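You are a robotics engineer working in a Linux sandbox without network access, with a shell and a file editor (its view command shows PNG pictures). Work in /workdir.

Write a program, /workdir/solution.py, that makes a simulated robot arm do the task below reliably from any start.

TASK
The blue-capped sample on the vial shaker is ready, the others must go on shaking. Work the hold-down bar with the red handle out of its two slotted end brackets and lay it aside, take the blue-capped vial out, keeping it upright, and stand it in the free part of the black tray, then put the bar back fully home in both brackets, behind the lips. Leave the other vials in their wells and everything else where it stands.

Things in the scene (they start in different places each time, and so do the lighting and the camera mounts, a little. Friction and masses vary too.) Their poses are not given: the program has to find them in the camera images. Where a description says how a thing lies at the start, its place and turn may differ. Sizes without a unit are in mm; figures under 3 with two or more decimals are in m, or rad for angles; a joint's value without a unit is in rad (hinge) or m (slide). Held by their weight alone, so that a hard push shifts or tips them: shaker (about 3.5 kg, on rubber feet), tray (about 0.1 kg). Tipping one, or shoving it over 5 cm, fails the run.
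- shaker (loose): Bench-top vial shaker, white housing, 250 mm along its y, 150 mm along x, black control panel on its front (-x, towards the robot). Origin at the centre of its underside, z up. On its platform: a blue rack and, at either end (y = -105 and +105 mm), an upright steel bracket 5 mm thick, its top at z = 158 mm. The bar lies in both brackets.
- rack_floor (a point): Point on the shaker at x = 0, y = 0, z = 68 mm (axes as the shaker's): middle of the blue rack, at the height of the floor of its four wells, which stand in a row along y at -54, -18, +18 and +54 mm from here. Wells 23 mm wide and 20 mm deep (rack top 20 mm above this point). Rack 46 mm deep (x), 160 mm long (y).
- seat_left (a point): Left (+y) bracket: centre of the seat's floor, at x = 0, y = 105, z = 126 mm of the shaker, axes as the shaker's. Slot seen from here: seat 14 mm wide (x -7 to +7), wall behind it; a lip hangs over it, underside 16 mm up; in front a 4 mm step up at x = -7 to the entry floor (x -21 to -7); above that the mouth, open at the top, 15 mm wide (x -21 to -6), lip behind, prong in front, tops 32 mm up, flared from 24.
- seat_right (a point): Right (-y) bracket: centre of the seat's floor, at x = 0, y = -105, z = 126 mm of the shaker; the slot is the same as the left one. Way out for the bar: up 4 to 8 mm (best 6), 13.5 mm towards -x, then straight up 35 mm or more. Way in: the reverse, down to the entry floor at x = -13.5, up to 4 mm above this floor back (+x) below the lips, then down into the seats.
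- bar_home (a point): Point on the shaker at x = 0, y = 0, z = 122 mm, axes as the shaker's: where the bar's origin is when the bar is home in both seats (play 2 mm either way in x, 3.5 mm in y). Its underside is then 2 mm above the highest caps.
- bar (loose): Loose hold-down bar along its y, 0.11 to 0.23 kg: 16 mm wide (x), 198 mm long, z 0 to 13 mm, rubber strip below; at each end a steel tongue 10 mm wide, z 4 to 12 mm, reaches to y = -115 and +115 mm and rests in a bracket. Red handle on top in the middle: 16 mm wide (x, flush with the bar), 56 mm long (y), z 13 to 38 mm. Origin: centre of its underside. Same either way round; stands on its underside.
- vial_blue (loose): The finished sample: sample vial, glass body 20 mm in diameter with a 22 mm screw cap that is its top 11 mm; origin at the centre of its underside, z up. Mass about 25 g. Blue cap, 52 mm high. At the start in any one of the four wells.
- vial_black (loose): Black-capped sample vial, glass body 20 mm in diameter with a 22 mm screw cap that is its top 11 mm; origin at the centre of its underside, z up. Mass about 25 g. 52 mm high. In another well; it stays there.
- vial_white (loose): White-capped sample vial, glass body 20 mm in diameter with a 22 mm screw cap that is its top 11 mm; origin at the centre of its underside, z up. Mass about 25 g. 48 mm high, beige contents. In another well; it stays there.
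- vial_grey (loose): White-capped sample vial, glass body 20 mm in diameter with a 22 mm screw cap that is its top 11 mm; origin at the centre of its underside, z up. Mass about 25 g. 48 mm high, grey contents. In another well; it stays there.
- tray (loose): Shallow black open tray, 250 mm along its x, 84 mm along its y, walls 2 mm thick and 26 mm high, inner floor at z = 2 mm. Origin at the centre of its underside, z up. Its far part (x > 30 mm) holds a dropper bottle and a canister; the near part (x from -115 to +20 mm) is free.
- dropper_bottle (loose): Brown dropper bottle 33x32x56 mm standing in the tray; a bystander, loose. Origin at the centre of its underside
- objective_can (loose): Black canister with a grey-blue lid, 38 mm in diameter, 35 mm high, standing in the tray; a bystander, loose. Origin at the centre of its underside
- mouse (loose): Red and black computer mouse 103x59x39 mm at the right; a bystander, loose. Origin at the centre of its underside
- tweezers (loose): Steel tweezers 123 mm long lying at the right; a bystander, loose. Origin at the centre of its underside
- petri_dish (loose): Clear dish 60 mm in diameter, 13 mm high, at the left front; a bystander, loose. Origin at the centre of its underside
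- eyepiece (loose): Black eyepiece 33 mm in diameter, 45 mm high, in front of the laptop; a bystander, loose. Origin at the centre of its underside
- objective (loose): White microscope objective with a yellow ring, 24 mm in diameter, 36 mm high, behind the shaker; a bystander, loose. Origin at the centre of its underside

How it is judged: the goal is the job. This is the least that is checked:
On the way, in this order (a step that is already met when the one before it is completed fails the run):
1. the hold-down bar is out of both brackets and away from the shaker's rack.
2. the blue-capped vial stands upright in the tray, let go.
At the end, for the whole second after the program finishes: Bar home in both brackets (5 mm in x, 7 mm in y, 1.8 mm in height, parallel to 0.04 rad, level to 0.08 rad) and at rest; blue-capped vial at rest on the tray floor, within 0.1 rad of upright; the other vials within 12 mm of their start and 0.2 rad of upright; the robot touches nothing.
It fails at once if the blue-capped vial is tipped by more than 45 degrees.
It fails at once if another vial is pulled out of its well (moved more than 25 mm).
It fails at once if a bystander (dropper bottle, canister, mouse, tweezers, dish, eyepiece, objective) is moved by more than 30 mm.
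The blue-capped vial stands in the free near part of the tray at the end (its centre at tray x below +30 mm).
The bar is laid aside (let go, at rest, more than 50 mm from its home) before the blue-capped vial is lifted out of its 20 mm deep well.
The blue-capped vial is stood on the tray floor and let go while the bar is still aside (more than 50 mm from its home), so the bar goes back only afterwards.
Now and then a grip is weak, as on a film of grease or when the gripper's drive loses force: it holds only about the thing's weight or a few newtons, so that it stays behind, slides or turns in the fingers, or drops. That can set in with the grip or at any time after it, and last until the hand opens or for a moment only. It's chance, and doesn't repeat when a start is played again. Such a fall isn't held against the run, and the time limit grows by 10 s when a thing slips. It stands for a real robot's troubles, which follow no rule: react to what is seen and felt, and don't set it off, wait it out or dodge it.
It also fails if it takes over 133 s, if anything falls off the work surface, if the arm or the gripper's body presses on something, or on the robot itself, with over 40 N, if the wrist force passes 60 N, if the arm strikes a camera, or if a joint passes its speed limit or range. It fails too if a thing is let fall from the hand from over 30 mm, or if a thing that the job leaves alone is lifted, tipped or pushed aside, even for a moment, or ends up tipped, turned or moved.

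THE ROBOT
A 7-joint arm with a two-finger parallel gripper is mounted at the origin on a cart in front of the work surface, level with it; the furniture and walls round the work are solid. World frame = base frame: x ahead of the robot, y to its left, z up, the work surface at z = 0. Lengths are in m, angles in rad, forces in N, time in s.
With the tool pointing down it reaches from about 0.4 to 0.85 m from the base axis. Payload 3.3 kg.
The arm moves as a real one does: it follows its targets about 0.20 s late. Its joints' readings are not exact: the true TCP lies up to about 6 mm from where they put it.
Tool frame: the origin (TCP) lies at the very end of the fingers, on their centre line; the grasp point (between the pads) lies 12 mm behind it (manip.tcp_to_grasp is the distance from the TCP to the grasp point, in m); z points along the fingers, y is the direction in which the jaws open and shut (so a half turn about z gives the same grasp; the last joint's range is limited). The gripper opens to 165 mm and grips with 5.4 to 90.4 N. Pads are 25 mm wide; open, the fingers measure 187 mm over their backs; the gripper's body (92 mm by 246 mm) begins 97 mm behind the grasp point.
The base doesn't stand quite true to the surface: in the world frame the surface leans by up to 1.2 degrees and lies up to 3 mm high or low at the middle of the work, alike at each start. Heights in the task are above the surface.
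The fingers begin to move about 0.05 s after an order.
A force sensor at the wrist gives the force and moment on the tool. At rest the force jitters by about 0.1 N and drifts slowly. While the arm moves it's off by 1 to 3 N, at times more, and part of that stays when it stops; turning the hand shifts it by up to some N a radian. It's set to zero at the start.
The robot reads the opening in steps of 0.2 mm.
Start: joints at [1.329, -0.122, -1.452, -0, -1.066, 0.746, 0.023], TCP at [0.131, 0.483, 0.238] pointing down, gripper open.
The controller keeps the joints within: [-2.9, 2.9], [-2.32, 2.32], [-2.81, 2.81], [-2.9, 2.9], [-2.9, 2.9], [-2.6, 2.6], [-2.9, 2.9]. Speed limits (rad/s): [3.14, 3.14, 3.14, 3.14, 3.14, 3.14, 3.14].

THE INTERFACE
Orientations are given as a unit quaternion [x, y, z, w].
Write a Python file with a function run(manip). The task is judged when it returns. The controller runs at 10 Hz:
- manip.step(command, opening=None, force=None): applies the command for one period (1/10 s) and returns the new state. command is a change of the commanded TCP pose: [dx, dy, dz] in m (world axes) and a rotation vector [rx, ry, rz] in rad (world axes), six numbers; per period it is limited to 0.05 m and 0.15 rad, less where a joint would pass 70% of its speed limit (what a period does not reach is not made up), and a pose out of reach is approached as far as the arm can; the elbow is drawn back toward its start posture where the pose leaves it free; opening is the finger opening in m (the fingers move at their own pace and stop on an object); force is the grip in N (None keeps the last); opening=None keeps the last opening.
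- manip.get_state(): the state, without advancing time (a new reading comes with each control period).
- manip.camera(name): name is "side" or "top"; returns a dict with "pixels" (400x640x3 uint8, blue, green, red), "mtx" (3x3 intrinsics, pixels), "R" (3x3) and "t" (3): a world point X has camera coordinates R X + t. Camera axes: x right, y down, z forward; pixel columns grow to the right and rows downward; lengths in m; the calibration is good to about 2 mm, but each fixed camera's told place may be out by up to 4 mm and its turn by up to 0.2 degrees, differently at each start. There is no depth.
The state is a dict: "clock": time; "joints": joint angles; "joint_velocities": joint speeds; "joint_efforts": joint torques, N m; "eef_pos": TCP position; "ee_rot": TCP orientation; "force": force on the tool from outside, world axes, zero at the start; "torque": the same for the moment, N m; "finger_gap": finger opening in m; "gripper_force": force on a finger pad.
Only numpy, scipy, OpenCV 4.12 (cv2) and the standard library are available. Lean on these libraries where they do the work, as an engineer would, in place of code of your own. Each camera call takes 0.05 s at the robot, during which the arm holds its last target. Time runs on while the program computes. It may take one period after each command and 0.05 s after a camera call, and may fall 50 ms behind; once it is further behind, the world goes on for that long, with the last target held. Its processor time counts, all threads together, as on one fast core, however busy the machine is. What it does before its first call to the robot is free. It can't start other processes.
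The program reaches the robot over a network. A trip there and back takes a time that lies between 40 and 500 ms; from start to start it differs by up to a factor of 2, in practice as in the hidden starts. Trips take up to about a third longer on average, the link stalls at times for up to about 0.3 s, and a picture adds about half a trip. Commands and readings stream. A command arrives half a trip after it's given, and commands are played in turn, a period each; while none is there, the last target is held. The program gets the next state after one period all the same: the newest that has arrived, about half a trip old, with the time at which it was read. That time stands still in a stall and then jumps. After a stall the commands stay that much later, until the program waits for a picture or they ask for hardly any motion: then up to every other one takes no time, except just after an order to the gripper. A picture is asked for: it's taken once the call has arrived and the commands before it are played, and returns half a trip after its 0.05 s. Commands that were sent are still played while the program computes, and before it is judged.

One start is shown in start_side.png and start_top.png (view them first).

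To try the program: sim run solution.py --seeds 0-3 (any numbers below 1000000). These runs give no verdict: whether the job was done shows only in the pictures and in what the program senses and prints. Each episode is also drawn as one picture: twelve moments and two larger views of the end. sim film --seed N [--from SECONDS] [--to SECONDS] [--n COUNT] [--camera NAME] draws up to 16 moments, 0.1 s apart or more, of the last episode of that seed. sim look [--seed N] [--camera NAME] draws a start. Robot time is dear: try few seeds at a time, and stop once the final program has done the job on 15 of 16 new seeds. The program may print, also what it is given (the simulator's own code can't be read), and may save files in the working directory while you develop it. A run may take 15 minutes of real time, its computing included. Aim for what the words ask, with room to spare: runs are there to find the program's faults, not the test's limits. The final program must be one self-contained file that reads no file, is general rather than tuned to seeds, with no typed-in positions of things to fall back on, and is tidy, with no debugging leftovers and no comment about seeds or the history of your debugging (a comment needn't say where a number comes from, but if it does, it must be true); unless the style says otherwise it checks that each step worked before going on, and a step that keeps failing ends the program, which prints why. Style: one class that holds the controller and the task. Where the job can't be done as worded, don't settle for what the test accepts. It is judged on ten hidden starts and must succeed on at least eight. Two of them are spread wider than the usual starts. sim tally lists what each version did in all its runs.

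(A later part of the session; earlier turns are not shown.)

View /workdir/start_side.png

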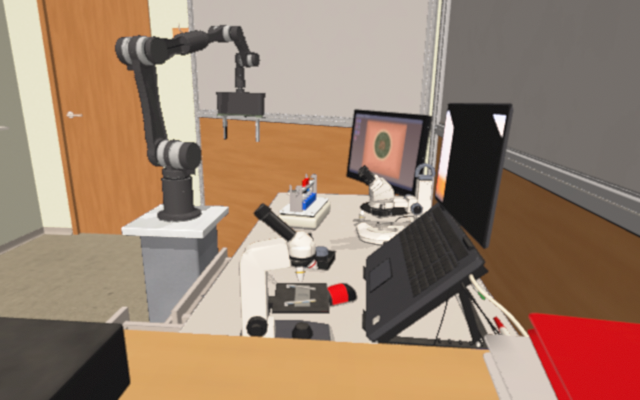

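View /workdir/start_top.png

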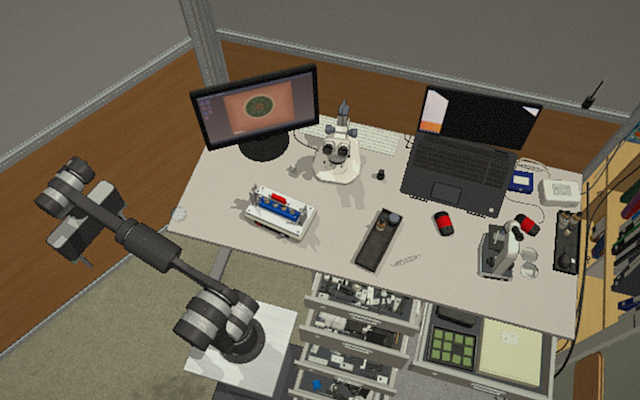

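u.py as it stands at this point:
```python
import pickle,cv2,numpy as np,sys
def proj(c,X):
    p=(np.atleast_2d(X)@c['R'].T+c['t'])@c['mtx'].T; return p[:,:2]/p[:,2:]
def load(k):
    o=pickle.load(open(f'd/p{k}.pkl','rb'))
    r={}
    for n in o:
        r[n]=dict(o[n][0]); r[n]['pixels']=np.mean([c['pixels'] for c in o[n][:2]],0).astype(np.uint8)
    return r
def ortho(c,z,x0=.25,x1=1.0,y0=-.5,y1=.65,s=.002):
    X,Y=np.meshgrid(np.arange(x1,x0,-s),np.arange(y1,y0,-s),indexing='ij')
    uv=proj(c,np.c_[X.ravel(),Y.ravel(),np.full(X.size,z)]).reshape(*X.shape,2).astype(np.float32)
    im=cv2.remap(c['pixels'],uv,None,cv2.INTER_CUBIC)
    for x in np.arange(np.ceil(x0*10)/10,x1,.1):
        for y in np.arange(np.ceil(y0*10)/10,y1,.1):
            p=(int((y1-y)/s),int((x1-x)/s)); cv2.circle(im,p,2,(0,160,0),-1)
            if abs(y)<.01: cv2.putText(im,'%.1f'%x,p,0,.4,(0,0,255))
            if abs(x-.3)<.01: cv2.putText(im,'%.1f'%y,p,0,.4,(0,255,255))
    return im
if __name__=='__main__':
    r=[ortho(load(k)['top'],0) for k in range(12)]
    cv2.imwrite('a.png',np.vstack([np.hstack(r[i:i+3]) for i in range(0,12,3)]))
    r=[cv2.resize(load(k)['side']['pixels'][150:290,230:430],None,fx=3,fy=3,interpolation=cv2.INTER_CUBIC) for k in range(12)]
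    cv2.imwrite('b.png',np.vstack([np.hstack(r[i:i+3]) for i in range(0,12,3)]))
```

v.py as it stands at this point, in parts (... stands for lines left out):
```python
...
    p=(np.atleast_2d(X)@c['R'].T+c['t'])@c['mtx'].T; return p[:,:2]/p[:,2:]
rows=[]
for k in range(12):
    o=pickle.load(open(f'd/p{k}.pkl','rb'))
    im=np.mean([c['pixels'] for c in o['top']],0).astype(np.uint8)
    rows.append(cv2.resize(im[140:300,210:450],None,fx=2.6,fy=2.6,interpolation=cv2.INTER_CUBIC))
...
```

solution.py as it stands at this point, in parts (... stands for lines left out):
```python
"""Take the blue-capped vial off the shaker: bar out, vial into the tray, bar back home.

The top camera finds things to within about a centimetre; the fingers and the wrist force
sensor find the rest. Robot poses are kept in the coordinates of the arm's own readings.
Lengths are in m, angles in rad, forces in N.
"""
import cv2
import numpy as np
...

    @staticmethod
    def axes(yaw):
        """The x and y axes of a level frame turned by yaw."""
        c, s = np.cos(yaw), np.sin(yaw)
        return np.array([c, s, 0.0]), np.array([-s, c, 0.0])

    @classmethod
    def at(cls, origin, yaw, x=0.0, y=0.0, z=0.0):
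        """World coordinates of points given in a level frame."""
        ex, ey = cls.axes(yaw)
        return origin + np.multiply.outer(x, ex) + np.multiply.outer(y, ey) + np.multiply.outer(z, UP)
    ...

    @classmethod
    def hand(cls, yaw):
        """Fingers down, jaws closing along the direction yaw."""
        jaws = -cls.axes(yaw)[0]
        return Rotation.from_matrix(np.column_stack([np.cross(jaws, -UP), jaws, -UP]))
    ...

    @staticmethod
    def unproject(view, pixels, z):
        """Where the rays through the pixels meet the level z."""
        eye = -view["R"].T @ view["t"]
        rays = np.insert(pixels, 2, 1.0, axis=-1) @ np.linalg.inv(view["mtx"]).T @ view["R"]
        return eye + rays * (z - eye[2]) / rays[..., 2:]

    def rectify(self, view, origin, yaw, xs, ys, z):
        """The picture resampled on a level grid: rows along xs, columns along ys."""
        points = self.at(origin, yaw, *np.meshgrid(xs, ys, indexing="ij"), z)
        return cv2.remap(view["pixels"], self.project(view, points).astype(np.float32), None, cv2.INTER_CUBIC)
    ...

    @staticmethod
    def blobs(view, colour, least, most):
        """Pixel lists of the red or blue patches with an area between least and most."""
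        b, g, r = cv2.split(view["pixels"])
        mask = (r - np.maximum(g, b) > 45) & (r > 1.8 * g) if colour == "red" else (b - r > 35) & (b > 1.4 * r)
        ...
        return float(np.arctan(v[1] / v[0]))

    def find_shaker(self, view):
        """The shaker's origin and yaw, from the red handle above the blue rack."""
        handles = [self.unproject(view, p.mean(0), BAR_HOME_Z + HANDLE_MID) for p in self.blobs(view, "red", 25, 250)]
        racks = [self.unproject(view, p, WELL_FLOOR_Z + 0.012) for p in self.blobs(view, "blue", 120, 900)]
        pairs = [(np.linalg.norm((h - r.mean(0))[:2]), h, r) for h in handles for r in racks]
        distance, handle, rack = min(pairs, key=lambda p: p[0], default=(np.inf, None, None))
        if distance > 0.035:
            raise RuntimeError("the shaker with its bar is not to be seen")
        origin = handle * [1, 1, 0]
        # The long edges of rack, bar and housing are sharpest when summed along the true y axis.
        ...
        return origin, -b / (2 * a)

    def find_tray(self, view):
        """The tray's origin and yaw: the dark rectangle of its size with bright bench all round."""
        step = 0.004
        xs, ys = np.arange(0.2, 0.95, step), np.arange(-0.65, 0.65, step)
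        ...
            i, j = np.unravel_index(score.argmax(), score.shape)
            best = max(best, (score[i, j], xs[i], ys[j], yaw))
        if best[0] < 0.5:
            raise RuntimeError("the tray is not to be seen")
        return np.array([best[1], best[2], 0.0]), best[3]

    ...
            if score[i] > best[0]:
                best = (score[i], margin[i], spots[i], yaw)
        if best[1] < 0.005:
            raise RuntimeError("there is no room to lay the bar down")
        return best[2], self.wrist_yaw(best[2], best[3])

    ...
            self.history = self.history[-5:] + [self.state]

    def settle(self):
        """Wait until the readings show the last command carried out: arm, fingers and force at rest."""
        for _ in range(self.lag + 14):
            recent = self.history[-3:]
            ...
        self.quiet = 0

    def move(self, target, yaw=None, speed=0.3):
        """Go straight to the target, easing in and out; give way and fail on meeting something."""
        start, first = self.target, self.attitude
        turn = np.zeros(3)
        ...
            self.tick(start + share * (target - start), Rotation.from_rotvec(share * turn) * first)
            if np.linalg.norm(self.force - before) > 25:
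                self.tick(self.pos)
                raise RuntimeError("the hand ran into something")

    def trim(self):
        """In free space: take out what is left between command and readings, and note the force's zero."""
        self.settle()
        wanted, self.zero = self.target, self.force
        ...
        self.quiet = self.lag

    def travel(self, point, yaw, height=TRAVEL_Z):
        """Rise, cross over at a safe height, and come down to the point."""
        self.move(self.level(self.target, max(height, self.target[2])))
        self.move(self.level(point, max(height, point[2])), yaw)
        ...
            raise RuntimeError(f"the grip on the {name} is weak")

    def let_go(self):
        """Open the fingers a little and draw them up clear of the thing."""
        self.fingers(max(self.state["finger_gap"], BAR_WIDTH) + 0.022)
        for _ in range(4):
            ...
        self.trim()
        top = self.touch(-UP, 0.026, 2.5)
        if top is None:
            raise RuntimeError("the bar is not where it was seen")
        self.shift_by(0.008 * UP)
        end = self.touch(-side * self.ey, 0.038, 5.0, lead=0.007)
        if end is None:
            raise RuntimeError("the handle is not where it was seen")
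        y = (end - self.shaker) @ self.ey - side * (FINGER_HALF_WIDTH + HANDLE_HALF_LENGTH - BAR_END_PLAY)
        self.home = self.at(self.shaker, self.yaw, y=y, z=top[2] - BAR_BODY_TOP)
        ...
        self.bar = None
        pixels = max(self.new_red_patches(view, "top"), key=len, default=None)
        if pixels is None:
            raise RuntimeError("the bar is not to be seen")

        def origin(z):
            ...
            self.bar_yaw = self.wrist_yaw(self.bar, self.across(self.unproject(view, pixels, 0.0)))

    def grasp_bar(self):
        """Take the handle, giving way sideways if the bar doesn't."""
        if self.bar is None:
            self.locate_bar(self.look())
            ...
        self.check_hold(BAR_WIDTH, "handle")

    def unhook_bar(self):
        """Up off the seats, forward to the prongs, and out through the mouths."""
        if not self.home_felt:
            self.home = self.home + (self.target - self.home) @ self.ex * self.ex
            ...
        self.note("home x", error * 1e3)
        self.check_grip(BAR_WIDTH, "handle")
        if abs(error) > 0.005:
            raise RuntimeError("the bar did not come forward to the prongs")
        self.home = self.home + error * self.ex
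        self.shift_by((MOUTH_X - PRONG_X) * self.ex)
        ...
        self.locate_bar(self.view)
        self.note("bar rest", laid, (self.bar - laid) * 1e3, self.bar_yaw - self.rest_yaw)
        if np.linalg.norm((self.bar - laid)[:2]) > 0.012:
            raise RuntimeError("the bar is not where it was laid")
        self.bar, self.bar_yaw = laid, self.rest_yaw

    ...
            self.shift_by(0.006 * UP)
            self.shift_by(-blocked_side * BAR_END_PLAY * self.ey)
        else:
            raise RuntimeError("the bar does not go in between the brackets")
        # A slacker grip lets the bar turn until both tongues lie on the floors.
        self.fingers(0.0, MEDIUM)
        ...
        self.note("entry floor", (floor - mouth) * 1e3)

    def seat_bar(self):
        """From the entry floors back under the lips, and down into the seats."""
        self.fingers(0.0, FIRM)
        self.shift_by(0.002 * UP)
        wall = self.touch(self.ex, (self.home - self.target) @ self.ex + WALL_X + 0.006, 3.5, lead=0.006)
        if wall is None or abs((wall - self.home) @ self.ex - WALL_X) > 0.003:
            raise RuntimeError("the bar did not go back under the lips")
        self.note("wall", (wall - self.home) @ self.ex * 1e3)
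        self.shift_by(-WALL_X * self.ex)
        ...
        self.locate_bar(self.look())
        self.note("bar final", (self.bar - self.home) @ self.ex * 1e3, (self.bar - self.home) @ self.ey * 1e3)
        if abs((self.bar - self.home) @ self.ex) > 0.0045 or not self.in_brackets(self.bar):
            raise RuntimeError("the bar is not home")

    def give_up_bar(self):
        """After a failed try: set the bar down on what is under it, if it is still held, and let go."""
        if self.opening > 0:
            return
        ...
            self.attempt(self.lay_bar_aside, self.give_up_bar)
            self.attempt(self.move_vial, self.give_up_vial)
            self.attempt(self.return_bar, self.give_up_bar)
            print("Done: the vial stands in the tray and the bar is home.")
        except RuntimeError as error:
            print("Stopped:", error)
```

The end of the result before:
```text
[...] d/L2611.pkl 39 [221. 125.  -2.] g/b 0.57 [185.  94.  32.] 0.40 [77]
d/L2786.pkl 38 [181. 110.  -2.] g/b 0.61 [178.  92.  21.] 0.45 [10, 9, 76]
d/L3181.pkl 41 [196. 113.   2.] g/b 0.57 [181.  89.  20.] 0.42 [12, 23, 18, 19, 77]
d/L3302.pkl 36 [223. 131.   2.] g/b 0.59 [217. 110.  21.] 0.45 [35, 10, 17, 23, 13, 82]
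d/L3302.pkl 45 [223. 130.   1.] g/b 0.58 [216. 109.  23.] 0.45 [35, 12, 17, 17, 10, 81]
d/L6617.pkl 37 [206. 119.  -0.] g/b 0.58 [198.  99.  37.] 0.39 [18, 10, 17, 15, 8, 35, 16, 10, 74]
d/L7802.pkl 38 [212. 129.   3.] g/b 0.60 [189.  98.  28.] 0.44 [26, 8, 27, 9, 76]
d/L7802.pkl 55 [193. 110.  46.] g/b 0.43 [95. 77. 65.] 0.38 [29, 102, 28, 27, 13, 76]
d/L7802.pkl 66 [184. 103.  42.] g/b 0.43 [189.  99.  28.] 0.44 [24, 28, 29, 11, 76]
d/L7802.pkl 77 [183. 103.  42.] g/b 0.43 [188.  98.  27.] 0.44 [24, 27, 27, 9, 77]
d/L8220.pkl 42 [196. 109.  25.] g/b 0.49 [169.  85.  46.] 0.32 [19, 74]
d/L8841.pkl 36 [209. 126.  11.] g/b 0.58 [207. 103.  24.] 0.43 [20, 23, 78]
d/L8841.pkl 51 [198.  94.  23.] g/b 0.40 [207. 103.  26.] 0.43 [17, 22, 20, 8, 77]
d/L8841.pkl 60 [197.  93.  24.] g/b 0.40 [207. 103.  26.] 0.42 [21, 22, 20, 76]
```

```bash
cd /workdir; cat > solution.py <<'E'
"""Take the blue-capped vial off the shaker: bar out, vial into the tray, bar back home.

The top camera finds things to about a centimetre; the fingers and the wrist's force sensor
find the rest. `shaker`, `tray` and `rest` are in the camera's world coordinates; `home`, `bar`
and all targets are in those of the arm's own readings. Units: m, rad, N, s.
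"""
import cv2
import numpy as np
from scipy.spatial.transform import Rotation

DT = 0.1
UP = np.array([0.0, 0.0, 1.0])
TRIES = 3

# Shaker, in its own frame
SHAKER_HALF = (0.075, 0.125)
BRACKETS_HALF = (0.03, 0.108)   # footprint of rack and brackets
WELLS_Y = (-0.054, -0.018, 0.018, 0.054)
WELL_FLOOR_Z = 0.068
RACK_TOP_Z = 0.088
BAR_HOME_Z = 0.122
PRONG_X = -0.016                # the bar's x with its tongues against the prongs,
MOUTH_X = -0.0135               # in the middle of the mouths,
WALL_X = 0.002                  # and against the walls behind the seats
END_PLAY = 0.0035

# Bar; heights are above its underside
BAR_WIDTH = 0.016
BAR_HALF_LENGTH = 0.115
BAR_TOP = 0.013
HANDLE_MID = 0.0255
HANDLE_TOP = 0.038
HANDLE_HALF_LENGTH = 0.028

# Vial and tray
CAP_WIDTH = 0.022
CAP_Z = 0.048                   # a point of the cap above the vial's underside
TRAY_HALF = (0.125, 0.042)
TRAY_HEIGHT = 0.026
TRAY_FLOOR = 0.002
TRAY_SPOT_X = -0.045            # middle of the free part

# Hand
FINGER_HALF_WIDTH = 0.0125
BODY_HALF = (0.123, 0.046)
SENSOR_Z = 0.25                 # force sensor above the finger tips
BAR_GRIP_Z = 0.019              # finger tips above the bar's underside
VIAL_GRIP_Z = 0.029             # finger tips above the vial's underside
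LIGHT, MEDIUM, FIRM = 5.4, 15.0, 30.0
TRAVEL_Z = 0.205
CARRY_LIFT = 0.055              # the bar is carried this far above its home
AISLE_Y = 0.1                   # the hand's long body has most room here, between monitor and microscope


class VialTask:
    """Controller and task. A step that goes wrong raises RuntimeError with the reason."""

    def __init__(self, manip):
        self.manip = manip
        self.state = manip.get_state()
        self.history = [self.state]
        self.target = self.pos
        self.attitude = Rotation.from_quat(self.state["ee_rot"])
        jaws = self.attitude.apply([0, -1, 0])
        self.hand_yaw = np.arctan2(jaws[1], jaws[0])
        self.opening = self.grip = None
        self.load = None            # name and width of the thing in the hand
        self.zero = np.zeros(3)     # force reading in free space
        self.lag = 0                # periods from a command to its first effect in the readings
        self.quiet = 0              # periods since the last new command
        self.home_x_felt = False
        self.bar = None             # the bar's origin while it is let go and its place is known
        self.view = None            # a picture that still shows the rack as it is

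    # ------------------------------------------------------------------ geometry

    @staticmethod
    def axes(yaw):
        """The x and y axes of a level frame turned by yaw."""
        c, s = np.cos(yaw), np.sin(yaw)
        return np.array([c, s, 0.0]), np.array([-s, c, 0.0])

    @classmethod
    def at(cls, origin, yaw, x=0.0, y=0.0, z=0.0):
        """World coordinates of points given in a level frame."""
        ex, ey = cls.axes(yaw)
        return origin + np.multiply.outer(x, ex) + np.multiply.outer(y, ey) + np.multiply.outer(z, UP)

    @staticmethod
    def level(point, z):
        return np.array([point[0], point[1], z])

    @classmethod
    def hand(cls, yaw):
        """Fingers down, jaws closing along the direction yaw."""
        jaws = -cls.axes(yaw)[0]
        return Rotation.from_matrix(np.column_stack([np.cross(jaws, -UP), jaws, -UP]))

    @staticmethod
    def wrist_yaw(point, yaw):
        """Of the hand yaws that give the same grasp at the point, one that the last joint can reach."""
        highest = np.arctan2(point[1], point[0]) + 1.1
        return highest - (highest - yaw) % np.pi

    def in_brackets(self, bar):
        d = bar - self.home
        return -0.024 < d @ self.ex < 0.012 and abs(d @ self.ey) < 0.012 and d[2] > -0.01

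    def room(self, spots, yaw):
        """For each spot on the bench, the least clearance of the bar there and of the hand that holds it."""
        def clearance(points, origin, turn, half):
            out = np.abs((points - origin) @ np.column_stack(self.axes(turn))) - half
            return (np.linalg.norm(np.maximum(out, 0), axis=-1) + np.minimum(out.max(-1), 0)).min(-1)

        along, ones = np.linspace(-1, 1, 9), np.ones(9)
        low = self.at(spots[:, None], yaw, np.r_[0 * along, -0.025, 0.025], np.r_[BAR_HALF_LENGTH * along, 0, 0])
        body = self.at(spots[:, None], yaw, BODY_HALF[0] * np.r_[along, along, -1, 1],
                       BODY_HALF[1] * np.r_[ones, -ones, 0, 0])
        return np.min([
            clearance(low, self.shaker, self.yaw, np.add(SHAKER_HALF, (0.012, 0))) - BAR_WIDTH / 2,
            clearance(low, self.tray, self.tray_yaw, TRAY_HALF) - BAR_WIDTH / 2,
            clearance(body, self.shaker, self.yaw, BRACKETS_HALF),
            low[..., 0].min(1) - self.front,
            self.back - np.maximum(low[..., 0].max(1), body[..., 0].max(1)),
            self.left - low[..., 1].max(1),
            low[..., 1].min(1) - self.right], axis=0)

    def choose_rest(self):
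        """A place and yaw for the bar with room all round, near the shaker and turned little."""
        grid = np.meshgrid(np.arange(self.front, self.back, 0.0125), np.arange(self.right, self.left, 0.0125))
        spots = self.at(np.zeros(3), 0.0, *grid).reshape(-1, 3)
        spots = spots[np.linalg.norm(spots, axis=1) > 0.4]
        turns = np.arange(-1.5, 1.51, 0.15)
        room = np.array([self.room(spots, self.yaw + turn) for turn in turns])
        cost = 0.004 * np.abs(turns)[:, None] + 0.02 * np.linalg.norm(spots - self.shaker, axis=1)
        i, j = np.unravel_index((np.minimum(room, 0.04) - cost).argmax(), room.shape)
        if room[i, j] < 0.005:
            raise RuntimeError("there is no room to lay the bar down")
        return spots[j], self.wrist_yaw(spots[j], self.yaw + turns[i])

    # ------------------------------------------------------------------ vision

    def picture(self):
        view = dict(self.manip.camera("top"))
        view["pixels"] = view["pixels"].astype(np.float32)
        return view

    @staticmethod
    def project(view, points):
        p = (points @ view["R"].T + view["t"]) @ view["mtx"].T
        return p[..., :2] / p[..., 2:]

    @staticmethod
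    def unproject(view, pixels, z):
        """Where the rays through the pixels meet the level z."""
        eye = -view["R"].T @ view["t"]
        rays = np.insert(pixels, 2, 1.0, axis=-1) @ np.linalg.inv(view["mtx"]).T @ view["R"]
        return eye + rays * (z - eye[2]) / rays[..., 2:]

    def rectify(self, view, origin, yaw, xs, ys, z):
        """The picture resampled on a level grid: rows along xs, columns along ys."""
        points = self.at(origin, yaw, *np.meshgrid(xs, ys, indexing="ij"), z)
        return cv2.remap(view["pixels"], self.project(view, points).astype(np.float32), None, cv2.INTER_CUBIC)

    @staticmethod
    def patches(view, colour, least, most):
        """Pixel lists of the red or blue patches with an area between least and most."""
        b, g, r = cv2.split(view["pixels"])
        mask = (r - np.maximum(g, b) > 45) & (r > 1.8 * g) if colour == "red" else (b - r > 35) & (b > 1.4 * r)
        _, labels, stats, _ = cv2.connectedComponentsWithStats(mask.astype(np.uint8))
        return [np.argwhere(labels[v:v + h, u:u + w] == i)[:, ::-1] + np.array([u, v], float)
                for i, (u, v, w, h, area) in enumerate(stats) if i and least <= area <= most]

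    @staticmethod
    def short_axis(points):
        """Direction of a patch's short axis, pointing away from the robot."""
        v = np.linalg.eigh(np.cov(points[:, :2].T))[1][:, 0]
        return (np.arctan2(v[1], v[0]) + np.pi / 2) % np.pi - np.pi / 2

    def find_shaker(self, view):
        """The shaker's origin and yaw, from the red handle above the blue rack."""
        handles = [self.unproject(view, p.mean(0), BAR_HOME_Z + HANDLE_MID) for p in self.patches(view, "red", 25, 250)]
        racks = [self.unproject(view, p, RACK_TOP_Z - 0.008) for p in self.patches(view, "blue", 120, 900)]
        pairs = [(np.linalg.norm((h - r.mean(0))[:2]), h, r) for h in handles for r in racks]
        distance, handle, rack = min(pairs, key=lambda p: p[0], default=(np.inf, None, None))
        if distance > 0.035:
            raise RuntimeError("the shaker with its bar is not to be seen")
        origin = self.level(handle, 0.0)
        # The long edges of rack, bar and housing are sharpest when summed along the true y axis.
        xs, ys = np.arange(-0.095, 0.045, 0.001), np.arange(-0.085, 0.085, 0.002)
        yaws = self.short_axis(rack) + np.arange(-0.08, 0.08, 0.004)
        profiles = [self.rectify(view, origin, yaw, xs, ys, 0.075).mean(1) for yaw in yaws]
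        sharpness = np.square(np.diff(profiles, axis=1)).sum((1, 2))
        near = np.abs(yaws - yaws[sharpness.argmax()]) < 0.018
        a, b, _ = np.polyfit(yaws[near], sharpness[near], 2)
        return origin, np.clip(-b / (2 * a), yaws[near][0], yaws[near][-1])

    def find_tray(self, view):
        """The tray's origin and yaw: the dark rectangle of its size with bright bench all round."""
        step = 0.004
        xs, ys = np.arange(0.2, 0.95, step), np.arange(-0.65, 0.65, step)
        grey = self.rectify(view, np.zeros(3), 0.0, xs, ys, TRAY_HEIGHT / 2).mean(2)
        dark = np.clip((0.65 - grey / np.percentile(grey, 75)) / 0.25, 0, 1).astype(np.float32)
        gx, gy = np.meshgrid(*2 * [np.arange(-40, 41) * step], indexing="ij")
        best = (0.0,)
        for yaw in np.arange(-0.9, 0.91, 0.06):
            c, s = np.cos(yaw), np.sin(yaw)
            out = np.maximum(np.abs(c * gx + s * gy) - TRAY_HALF[0], np.abs(c * gy - s * gx) - TRAY_HALF[1]) - 0.002
            inner, ring = (out < 0) & (out > -0.03), (out >= 0) & (out < 0.016)
            score = cv2.filter2D(dark, -1, (inner / inner.sum() - ring / ring.sum()).astype(np.float32))
            i, j = np.unravel_index(score.argmax(), score.shape)
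            best = max(best, (score[i, j], xs[i], ys[j], yaw))
        if best[0] < 0.4:
            raise RuntimeError("the tray is not to be seen")
        return np.array([best[1], best[2], 0.0]), best[3]

    def find_bench_edges(self, view):
        """The x of the bench's front edge and the y of its left one: where the picture turns bright."""
        def grey(xs, ys):
            return self.rectify(view, np.zeros(3), 0.0, xs, ys, 0.0).mean(2)

        def edge(coords, profile):
            rise = [profile[i:i + 8].min() - profile[i - 8:i].min() for i in range(8, len(coords) - 8)]
            return coords[8 + int(np.argmax(rise))]

        xs = np.arange(0.15, self.shaker[0] - SHAKER_HALF[0], 0.002)
        front = edge(xs, np.median(grey(xs, np.arange(self.tray[1], self.shaker[1] + 0.1, 0.004)), axis=1))
        ys = np.arange(0.7, self.shaker[1], -0.002)
        return front, edge(ys, np.median(grey(front + np.arange(0.02, 0.3, 0.004), ys), axis=0))

    def find_blue_well(self, view):
        """The y of the well with the blue cap. The cap is a greener blue than the rack seen in an empty well."""
        def colour(xs, ys, z):
            b, g, r = self.rectify(view, self.shaker, self.yaw, xs, ys, z).mean((0, 1))
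            return (b - r) / (b + r + 60), (g - r) / max(b - r, 1.0)

        spread = np.linspace(-0.004, 0.004, 5)
        _, rack_green = colour(np.array([-0.019, -0.017]), np.linspace(-0.05, 0.05, 20), RACK_TOP_Z)
        blue, green, y = max((*colour(spread, y + spread, WELL_FLOOR_Z + CAP_Z), y) for y in WELLS_Y)
        if blue < 0.25 or green < rack_green + 0.06:
            raise RuntimeError("the blue-capped vial stands neither in the rack nor in the tray")
        return y

    def vial_in_tray(self, view):
        """Whether the blue cap shows where it should with the vial standing on its spot in the tray."""
        cap = self.at(self.tray, self.tray_yaw, x=TRAY_SPOT_X, z=TRAY_FLOOR + CAP_Z)
        return any(np.linalg.norm(self.unproject(view, p.mean(0), cap[2]) - cap) < 0.016
                   for p in self.patches(view, "blue", 12, 120))

    def locate_bar(self, view):
        """Find the bar, in the brackets or on the bench, by the one red patch that is no bystander's."""
        def origin(pixels, z):
            return self.unproject(view, pixels.mean(0), z + HANDLE_MID) - HANDLE_MID * UP

        self.bar = None
        found = [p for p in self.patches(view, "red", 25, 200)
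                 if self.front < origin(p, 0.0)[0] < self.back + 0.1 and origin(p, 0.0)[1] < self.left + 0.07
                 and all(np.linalg.norm(p.mean(0) - other) > 5 for other in self.other_reds)]
        if not found:
            raise RuntimeError("the bar is not to be seen")
        handle = max(found, key=len)
        hooked = origin(handle, BAR_HOME_Z) + self.offset
        if self.in_brackets(hooked):
            self.bar, self.bar_yaw = hooked, self.yaw
            return
        seen, yaw = origin(handle, 0.0), self.short_axis(self.unproject(view, handle, HANDLE_MID))
        if self.room(seen[None], yaw)[0] < -0.005:
            raise RuntimeError("the bar has fallen where the hand cannot safely get at it")
        self.bar, self.bar_yaw = seen + self.bench_offset, self.wrist_yaw(seen, yaw)

    # ------------------------------------------------------------------ motion and touch

    @property
    def pos(self):
        return np.array(self.state["eef_pos"], float)

    @property
    def force(self):
        return np.mean([s["force"] for s in self.history[-2:]], axis=0)

    @property
    def torque(self):
        return np.mean([s["torque"] for s in self.history[-2:]], axis=0)

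    @property
    def gap(self):
        return self.state["finger_gap"]

    def tick(self, target=None, attitude=None):
        """One control period, in which the commanded pose goes to the given one."""
        self.quiet = self.quiet + 1 if target is None else 0
        target = self.target if target is None else target
        attitude = self.attitude if attitude is None else attitude
        command = np.r_[target - self.target, (attitude * self.attitude.inv()).as_rotvec()]
        self.state = self.manip.step(command, self.opening, self.grip)
        self.target, self.attitude = np.array(target), attitude
        if self.state["clock"] > self.history[-1]["clock"]:
            self.history = self.history[-2:] + [self.state]
        if self.load and self.gap < self.load[1] - 0.005:
            (name, _), self.load = self.load, None
            raise RuntimeError(f"the {name} slipped out of the fingers")

    def settle(self):
        """Wait until the readings show the last command carried out: arm, fingers and force at rest."""
        for _ in range(self.lag + 14):
            motion = np.ptp([np.r_[s["eef_pos"], s["finger_gap"] / 2] for s in self.history], axis=0).max()
            strain = np.ptp([s["force"] for s in self.history], axis=0).max()
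            if self.quiet >= self.lag + 3 and motion < 0.0005 and strain < 1.0:
                return
            self.tick()

    def trim(self):
        """In free space: take out what is left between command and readings, and note the force's zero."""
        self.settle()
        wanted, self.zero = self.target, self.force
        self.target, self.attitude = self.pos, Rotation.from_quat(self.state["ee_rot"])
        self.tick(wanted, self.hand(self.hand_yaw))
        self.quiet = self.lag

    def fingers(self, opening, grip=None):
        self.opening, self.grip, self.quiet = opening, grip or self.grip, 0

    def move(self, target, yaw=None, speed=0.3):
        """Go straight to the target, easing in and out; give way and fail on meeting something."""
        start, attitude, start_yaw, before = self.target, self.attitude, self.hand_yaw, self.force
        distance, turn = np.linalg.norm(target - start), 0.0 if yaw is None else yaw - start_yaw
        duration = max(distance / speed, np.sqrt(distance / 0.2), abs(turn) / 0.9, (distance / 0.4 + abs(turn)) / 1.35)
        for t in np.linspace(0, 1, int(np.ceil(duration / DT - 0.01)) + 1)[1:]:
            share = t * t * (3 - 2 * t)
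            self.hand_yaw = start_yaw + share * turn
            self.tick(start + share * (target - start), Rotation.from_rotvec(share * turn * UP) * attitude)
            if np.linalg.norm(self.force) > max(25, np.linalg.norm(before) + 15):
                self.tick(self.target + np.clip(self.pos - self.target, -0.025, 0.025))
                raise RuntimeError("the hand ran into something")

    def shift(self, offset, speed=0.08):
        self.move(self.target + offset, speed=speed)

    def travel(self, point, yaw, height=TRAVEL_Z):
        """Rise, cross over at a safe height, and come down to the point."""
        self.move(self.level(self.target, max(height, self.target[2])))
        self.move(self.level(point, max(height, point[2])), yaw)
        self.move(point, speed=0.2)

    def touch(self, direction, reach, threshold, lead=0.004):
        """Creep along direction until that is resisted; returns where, or None if not within reach.

        The command hardly runs more than lead ahead of the readings, so the arm's own give
        limits the force however late the readings come.
        """
        self.settle()
        end = self.target @ direction + reach
        while (self.zero - self.state["force"]) @ direction < threshold:
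            to_go, ahead = end - self.target @ direction, (self.target - self.pos) @ direction
            if to_go > 1e-5:
                self.tick(self.target + min(np.clip(lead - ahead, 0.0001, 0.0012), to_go) * direction)
            elif self.quiet < self.lag + 3:
                self.tick()
            else:
                return None
        contact = self.pos
        self.tick(self.target + (contact - self.target) @ direction * direction)
        return contact

    def take_hold(self, name, width):
        if abs(self.gap - width) > 0.004:
            raise RuntimeError(f"the {name} does not stand between the fingers")
        self.load = (name, width)

    def check_grip(self):
        if self.state["gripper_force"] < 0.4 * self.grip:
            raise RuntimeError(f"the grip on the {self.load[0]} is weak")

    def let_go(self):
        """Open the fingers a little and draw them up clear of the thing."""
        self.load = None
        self.fingers(max(self.gap, BAR_WIDTH) + 0.022)
        for _ in range(4):
            self.tick()
        self.shift(0.035 * UP)

    def look(self):
        """Swing the arm out of the camera's way and take a picture."""
        bearing = max(np.arctan2(p[1], p[0]) for p in (self.shaker, self.rest)) + 0.42
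        self.travel(self.at(np.zeros(3), bearing, x=0.48, z=TRAVEL_Z), self.yaw)
        return self.picture()

    # ------------------------------------------------------------------ getting bearings

    def survey(self):
        view = self.picture()
        self.shaker, self.yaw = self.find_shaker(view)
        self.ex, self.ey = self.axes(self.yaw)
        self.tray, self.tray_yaw = self.find_tray(view)
        handle = self.project(view, self.shaker + (BAR_HOME_Z + HANDLE_MID) * UP)
        reds = [p.mean(0) for p in self.patches(view, "red", 4, 5000)]
        self.other_reds = [p for p in reds if np.linalg.norm(p - handle) > 10]
        # The bare part of the bench: bystanders are behind shaker and tray, right of the tray and at the left edge.
        self.front, edge = self.find_bench_edges(view)
        self.back = max(self.shaker[0], self.tray[0]) + SHAKER_HALF[0] + 0.02
        self.left, self.right = edge - 0.07, self.tray[1] - TRAY_HALF[1]
        self.rest, self.rest_yaw = self.choose_rest()

    def measure_lag(self):
        """Close the fingers for use as a probe; how long they take to start tells the link's delay."""
        gap = self.gap
        self.fingers(0.0, MEDIUM)
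        while self.lag < 7 and self.gap > gap - 0.002:
            self.tick()
            self.lag += 1

    def feel_shaker(self):
        """Find the bar's home by touch: its height from the bar's top, its y by pushing the bar to its end stop."""
        side = 1.0 if self.shaker[1] < AISLE_Y else -1.0
        self.travel(self.at(self.shaker, self.yaw, y=0.057 * side, z=BAR_HOME_Z + BAR_TOP + 0.012), self.yaw)
        self.trim()
        top = self.touch(-UP, 0.026, 2.5)
        if top is None:
            raise RuntimeError("the bar is not where it was seen")
        self.shift(0.008 * UP)
        end = self.touch(-side * self.ey, 0.038, 5.0, lead=0.007)
        if end is None:
            raise RuntimeError("the handle is not where it was seen")
        y = (end - self.shaker) @ self.ey - side * (FINGER_HALF_WIDTH + HANDLE_HALF_LENGTH - END_PLAY)
        self.home = self.at(self.shaker, self.yaw, y=y, z=top[2] - BAR_TOP)
        self.bar, self.bar_yaw = self.home - side * END_PLAY * self.ey, self.yaw
        self.bench_offset = self.offset
        self.shift(0.005 * side * self.ey)

    @property
    def offset(self):
        """What to add to a point seen near the shaker to get it in the arm's coordinates."""
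        return self.home - self.shaker - BAR_HOME_Z * UP

    # ------------------------------------------------------------------ the bar

    @property
    def bar_hooked(self):
        """Whether the bar in the hand is in, or straight above, its brackets."""
        return self.in_brackets(self.target - BAR_GRIP_Z * UP)

    def grasp_bar(self):
        """Take the handle, giving way sideways if the bar doesn't."""
        if self.bar is None:
            self.locate_bar(self.look())
        bar, self.bar = self.bar, None
        across = self.axes(self.bar_yaw)[0]
        above = bar + (HANDLE_TOP + 0.012) * UP
        near = np.linalg.norm((above - self.target)[:2]) < (0.08 if self.in_brackets(bar) else 0.01)
        self.fingers(0.05, LIGHT)
        self.travel(above, self.bar_yaw, above[2] if near else TRAVEL_Z)
        self.move(bar + BAR_GRIP_Z * UP, speed=0.06)
        self.trim()
        self.fingers(0.0)
        for _ in range(3):
            self.settle()
            push = (self.force - self.zero) @ across
            if abs(push) < 2.0 or self.gap < BAR_WIDTH / 2:
                break
            give = (self.pos - self.target) @ across + np.sign(push) * (self.gap - BAR_WIDTH + 0.003) / 2
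            self.shift(give * across)
        self.take_hold("bar", BAR_WIDTH)
        self.fingers(0.0, FIRM)
        self.tick()

    def unhook_bar(self):
        """Up off the seats, forward to the prongs, and out through the mouths."""
        if not self.home_x_felt:
            self.home = self.home + (self.target - self.home) @ self.ex * self.ex
            self.home_x_felt = True
        self.shift((self.home - self.target) @ self.ey * self.ey + 0.003 * UP)
        if self.touch(UP, 0.0033, 7.0, lead=0.003) is not None:
            self.shift(-0.002 * UP)
        prong = self.touch(-self.ex, (self.target - self.home) @ self.ex - PRONG_X + 0.008, 3.5, lead=0.006)
        self.check_grip()
        error = np.inf if prong is None else (prong - self.home) @ self.ex - PRONG_X
        if abs(error) > 0.006:
            raise RuntimeError("the bar did not come forward to the prongs")
        self.home = self.home + error * self.ex
        self.bench_offset = self.offset
        self.shift((MOUTH_X - PRONG_X) * self.ex)
        self.settle()
        self.move(self.level(self.target, self.home[2] + BAR_GRIP_Z + CARRY_LIFT), speed=0.04)
        self.settle()

    def lay_bar_aside(self):
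        self.grasp_bar()
        if self.bar_hooked:
            self.unhook_bar()
        spot = self.rest + self.offset
        self.travel(spot + (BAR_GRIP_Z + 0.012) * UP, self.rest_yaw, self.home[2] + BAR_GRIP_Z + CARRY_LIFT)
        self.fingers(0.0, MEDIUM)
        self.trim()
        down = self.touch(-UP, 0.024, 7.0)
        # A bar that has slid in the fingers meets the bench early or late, and tells nothing of its height.
        height = spot[2] if down is None else np.clip(down[2] - BAR_GRIP_Z, spot[2] - 0.006, spot[2] + 0.004)
        laid = self.level(self.target, height)
        self.let_go()
        self.view = self.look()
        self.locate_bar(self.view)
        if np.linalg.norm((self.bar - laid)[:2]) > 0.012:
            raise RuntimeError("the bar is not where it was laid")
        self.bench_offset = self.bench_offset + laid - self.bar
        self.bar, self.bar_yaw = laid, self.rest_yaw

    def lower_into_mouths(self):
        """Carry the bar over and lower it to the entry floors; if an end rides on a bracket, move off it."""
        self.shift(0.008 * UP)
        self.settle()
        self.check_grip()
        mouth = self.at(self.home, self.yaw, x=MOUTH_X, z=BAR_GRIP_Z)
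        self.travel(mouth + 0.042 * UP, self.yaw, mouth[2] + CARRY_LIFT)
        self.trim()
        unloaded = self.torque
        for _ in range(TRIES):
            self.touch(-UP, self.target[2] - mouth[2] - 0.013, 5.0)
            at_sensor = (self.torque - unloaded) @ self.ex
            at_tips = at_sensor - SENSOR_Z * (self.force - self.zero) @ self.ey
            if abs(at_sensor) < 0.08 or abs(at_tips) < 0.15:
                break
            self.shift(-np.sign(at_tips) * END_PLAY * self.ey + 0.006 * UP)
        else:
            raise RuntimeError("the bar does not go in between the brackets")
        # A slacker grip lets the bar turn until both tongues lie on the floors.
        self.fingers(0.0, MEDIUM)
        self.tick(self.target - 0.002 * UP)
        self.quiet = self.lag + 3
        if self.touch(-UP, self.target[2] - mouth[2] + 0.004, 7.0) is None:
            raise RuntimeError("the bar did not come to rest on the entry floors")

    def seat_bar(self):
        """From the entry floors back under the lips, and down into the seats."""
        on_step = (self.target - self.home) @ self.ex < MOUTH_X / 2
        self.fingers(0.0, FIRM)
        self.shift(0.002 * UP)
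        wall = self.touch(self.ex, (self.home - self.target) @ self.ex + WALL_X + 0.006, 3.5, lead=0.006)
        if wall is None or abs((wall - self.home) @ self.ex - WALL_X) > 0.003:
            raise RuntimeError("the bar did not go back under the lips")
        self.shift(-WALL_X * self.ex)
        self.fingers(0.0, MEDIUM)
        seat = self.touch(-UP, 0.010, 4.0, lead=0.003)
        if on_step and seat is not None and wall[2] - seat[2] < 0.0035:
            raise RuntimeError("the bar did not sink into the seats")

    def return_bar(self):
        self.grasp_bar()
        if not self.bar_hooked:
            self.lower_into_mouths()
        self.seat_bar()
        self.let_go()
        self.locate_bar(self.look())
        if not self.in_brackets(self.bar) or abs((self.bar - self.home) @ self.ex) > 0.0045:
            raise RuntimeError("the bar is not home")

    def release_bar(self):
        """After a failed try: set the bar down on what is under it, if it is still held, and let go."""
        if self.load:
            self.load = None
            floor = self.home[2] if self.bar_hooked else self.bench_offset[2]
            self.fingers(0.0, MEDIUM)
            self.touch(-UP, self.target[2] - floor - BAR_GRIP_Z, 5.0)
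            if self.gap > BAR_WIDTH / 2 and self.target[2] < floor + BAR_GRIP_Z + 0.008:
                self.bar, self.bar_yaw = self.level(self.pos, floor), self.hand_yaw
        if self.opening == 0:
            self.let_go()

    # ------------------------------------------------------------------ the vial

    def move_vial(self):
        view, self.view = self.view or self.look(), None
        if self.vial_in_tray(view):
            return
        grip = self.at(self.home, self.yaw, y=self.find_blue_well(view), z=WELL_FLOOR_Z - BAR_HOME_Z + VIAL_GRIP_Z)
        # The cap is round, so the hand may turn a little to keep its far end in the aisle.
        twist = np.clip(np.arctan2(AISLE_Y - grip[1], 2 * BODY_HALF[0]) - self.yaw, -0.4, 0.4)
        self.fingers(CAP_WIDTH + 0.02, MEDIUM)
        self.travel(grip + 0.035 * UP, self.yaw + twist)
        self.move(grip, speed=0.06)
        self.trim()
        self.fingers(0.0)
        self.settle()
        self.take_hold("vial", CAP_WIDTH)
        self.check_grip()
        self.shift(0.03 * UP, 0.05)
        self.settle()
        spot = self.at(self.tray + self.offset, self.tray_yaw, x=TRAY_SPOT_X, z=TRAY_FLOOR)
        self.travel(spot + (VIAL_GRIP_Z + 0.008) * UP, self.tray_yaw)
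        self.trim()
        self.touch(-UP, 0.03, 2.5)
        self.let_go()
        self.travel(self.level(self.bar, TRAVEL_Z), self.bar_yaw)
        if not self.vial_in_tray(self.picture()):
            raise RuntimeError("the vial is not to be seen standing in the tray")

    def release_vial(self):
        if self.opening == 0:
            self.let_go()

    # ------------------------------------------------------------------ the job

    def attempt(self, step, release):
        """Do a step; if it fails, empty the hand and try it again from where things then are."""
        for tries_left in reversed(range(TRIES)):
            try:
                step()
                print(f"{self.state['clock']:.0f} s: {step.__name__} done")
                return
            except RuntimeError as error:
                print(f"{self.state['clock']:.0f} s: {step.__name__} failed: {error}")
                release()
                if not tries_left:
                    raise

    def run(self):
        try:
            self.survey()
            self.measure_lag()
            self.feel_shaker()
            self.attempt(self.lay_bar_aside, self.release_bar)
            self.attempt(self.move_vial, self.release_vial)
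            self.attempt(self.return_bar, self.release_bar)
            print("Done: the vial stands in the tray and the bar is home.")
        except RuntimeError as error:
            print(f"Stopped: {error}.")


def run(manip):
    VialTask(manip).run()
E
cat >> wrap.py <<'E'
_t=VialTask.touch
def _touch(s,d,reach,th,lead=.004):
    r=_t(s,d,reach,th,lead);h=getattr(s,'home',s.shaker)+[0,0,.019];R=np.c_[s.ex,s.ey,UP]
    print('  %.1f'%s.state['clock'],'touch' if r is not None else 'none ',(d@R).round(),((s.pos-h)@R*1e3).round(1),((s.force-s.zero)@R).round(1),(s.torque@R).round(2));return r
VialTask.touch=_touch
E
cat > t3.py <<'E'
import pickle,glob,numpy as np,solution as S,time
from u import *
class M:
    def camera(s,n): return s.c
for k in range(12):
    c=pickle.load(open(f'd/p{k}.pkl','rb'))['top'][0];out=[]
    for gain,haze in [((1,1,1),0),((.55,.55,.55),0),((1.35,1.35,1.35),0),((.75,.75,.75),45),((.8,1,1.15),0),((1.15,1,.8),0)]:
        T=S.VialTask.__new__(S.VialTask);T.manip=M();T.manip.c=dict(c,pixels=np.clip(c['pixels']*np.array(gain)+haze,0,255).astype(np.uint8))
        try:T.survey();out.append(np.r_[T.shaker[:2],T.yaw,T.tray[:2],T.tray_yaw,T.front,T.left])
        except RuntimeError as e:print(k,gain,haze,e)
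    out=np.array(out);print(k,out[0].round(3),(abs(out-out[0]).max(0)*1e3).round(1))
rng=np.random.default_rng(0);Q=[]
for i in range(150):
    T.shaker=np.array([rng.uniform(.46,.62),rng.uniform(.02,.28),0]);T.yaw=rng.uniform(-.42,.42)
    T.tray=np.array([rng.uniform(.45,.59),rng.uniform(-.33,-.14),0]);T.tray_yaw=rng.uniform(-.4,.4)
    T.back=max(T.shaker[0],T.tray[0])+.095;T.right=T.tray[1]-.042
    try:p,a=T.choose_rest();Q.append(T.room(p[None],a)[0])
    except RuntimeError:Q.append(-1)
print(np.sort(Q)[:15].round(3))
E
python3 t3.py
```

```text
0 [ 0.519  0.117  0.255  0.496 -0.282  0.3    0.322  0.364] [0.4 0.8 0.3 0.  0.  0.  0.  2. ]
1 [ 0.52   0.056 -0.293  0.54  -0.242  0.06   0.328  0.356] [0.6 1.  0.4 0.  0.  0.  0.  0. ]
2 [ 0.489  0.174  0.046  0.492 -0.258  0.12   0.324  0.354] [1.4 0.6 0.5 0.  0.  0.  0.  2. ]
3 (1.15, 1, 0.8) 0 the shaker with its bar is not to be seen
3 [ 0.589  0.182 -0.137  0.468 -0.182 -0.3    0.324  0.354] [2.6 0.9 1.3 0.  0.  0.  0.  0. ]
4 (1.15, 1, 0.8) 0 the shaker with its bar is not to be seen
4 [ 0.547  0.175 -0.258  0.504 -0.266 -0.18   0.32   0.354] [2.5 3.4 0.1 0.  0.  0.  2.  0. ]
5 [ 0.557  0.158 -0.251  0.56  -0.242 -0.24   0.33   0.36 ] [2.4 3.9 0.4 0.  0.  0.  0.  2. ]
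6 (0.75, 0.75, 0.75) 45 the tray is not to be seen
6 (1.15, 1, 0.8) 0 the shaker with its bar is not to be seen
6 [ 0.554  0.248 -0.079  0.528 -0.214 -0.     0.326  0.358] [3.6 3.9 1.9 0.  0.  0.  2.  0. ]
7 [ 0.521  0.171 -0.168  0.552 -0.322 -0.     0.328  0.362] [2.2 1.5 0.2 0.  0.  0.  0.  0. ]
8 (1.15, 1, 0.8) 0 the shaker with its bar is not to be seen
8 [ 0.523  0.133  0.164  0.528 -0.254 -0.     0.324  0.356] [0.5 0.7 0.2 0.  0.  0.  2.  2. ]
9 [ 0.593  0.186  0.158  0.528 -0.258 -0.24   0.332  0.358] [3.7 1.1 2.1 0.  0.  0.  2.  0. ]
10 (0.75, 0.75, 0.75) 45 the tray is not to be seen
10 [ 0.558  0.087 -0.217  0.488 -0.182  0.12   0.326  0.36 ] [2.5 1.2 0.3 0.  0.  0.  0.  0. ]
11 [ 0.494  0.087 -0.285  0.468 -0.306 -0.24   0.316  0.356] [2.7 1.2 0.4 0.  0.  0.  0.  0. ]
[0.01  0.012 0.013 0.013 0.018 0.018 0.021 0.022 0.022 0.025 0.025 0.027
 0.029 0.029 0.031]
```

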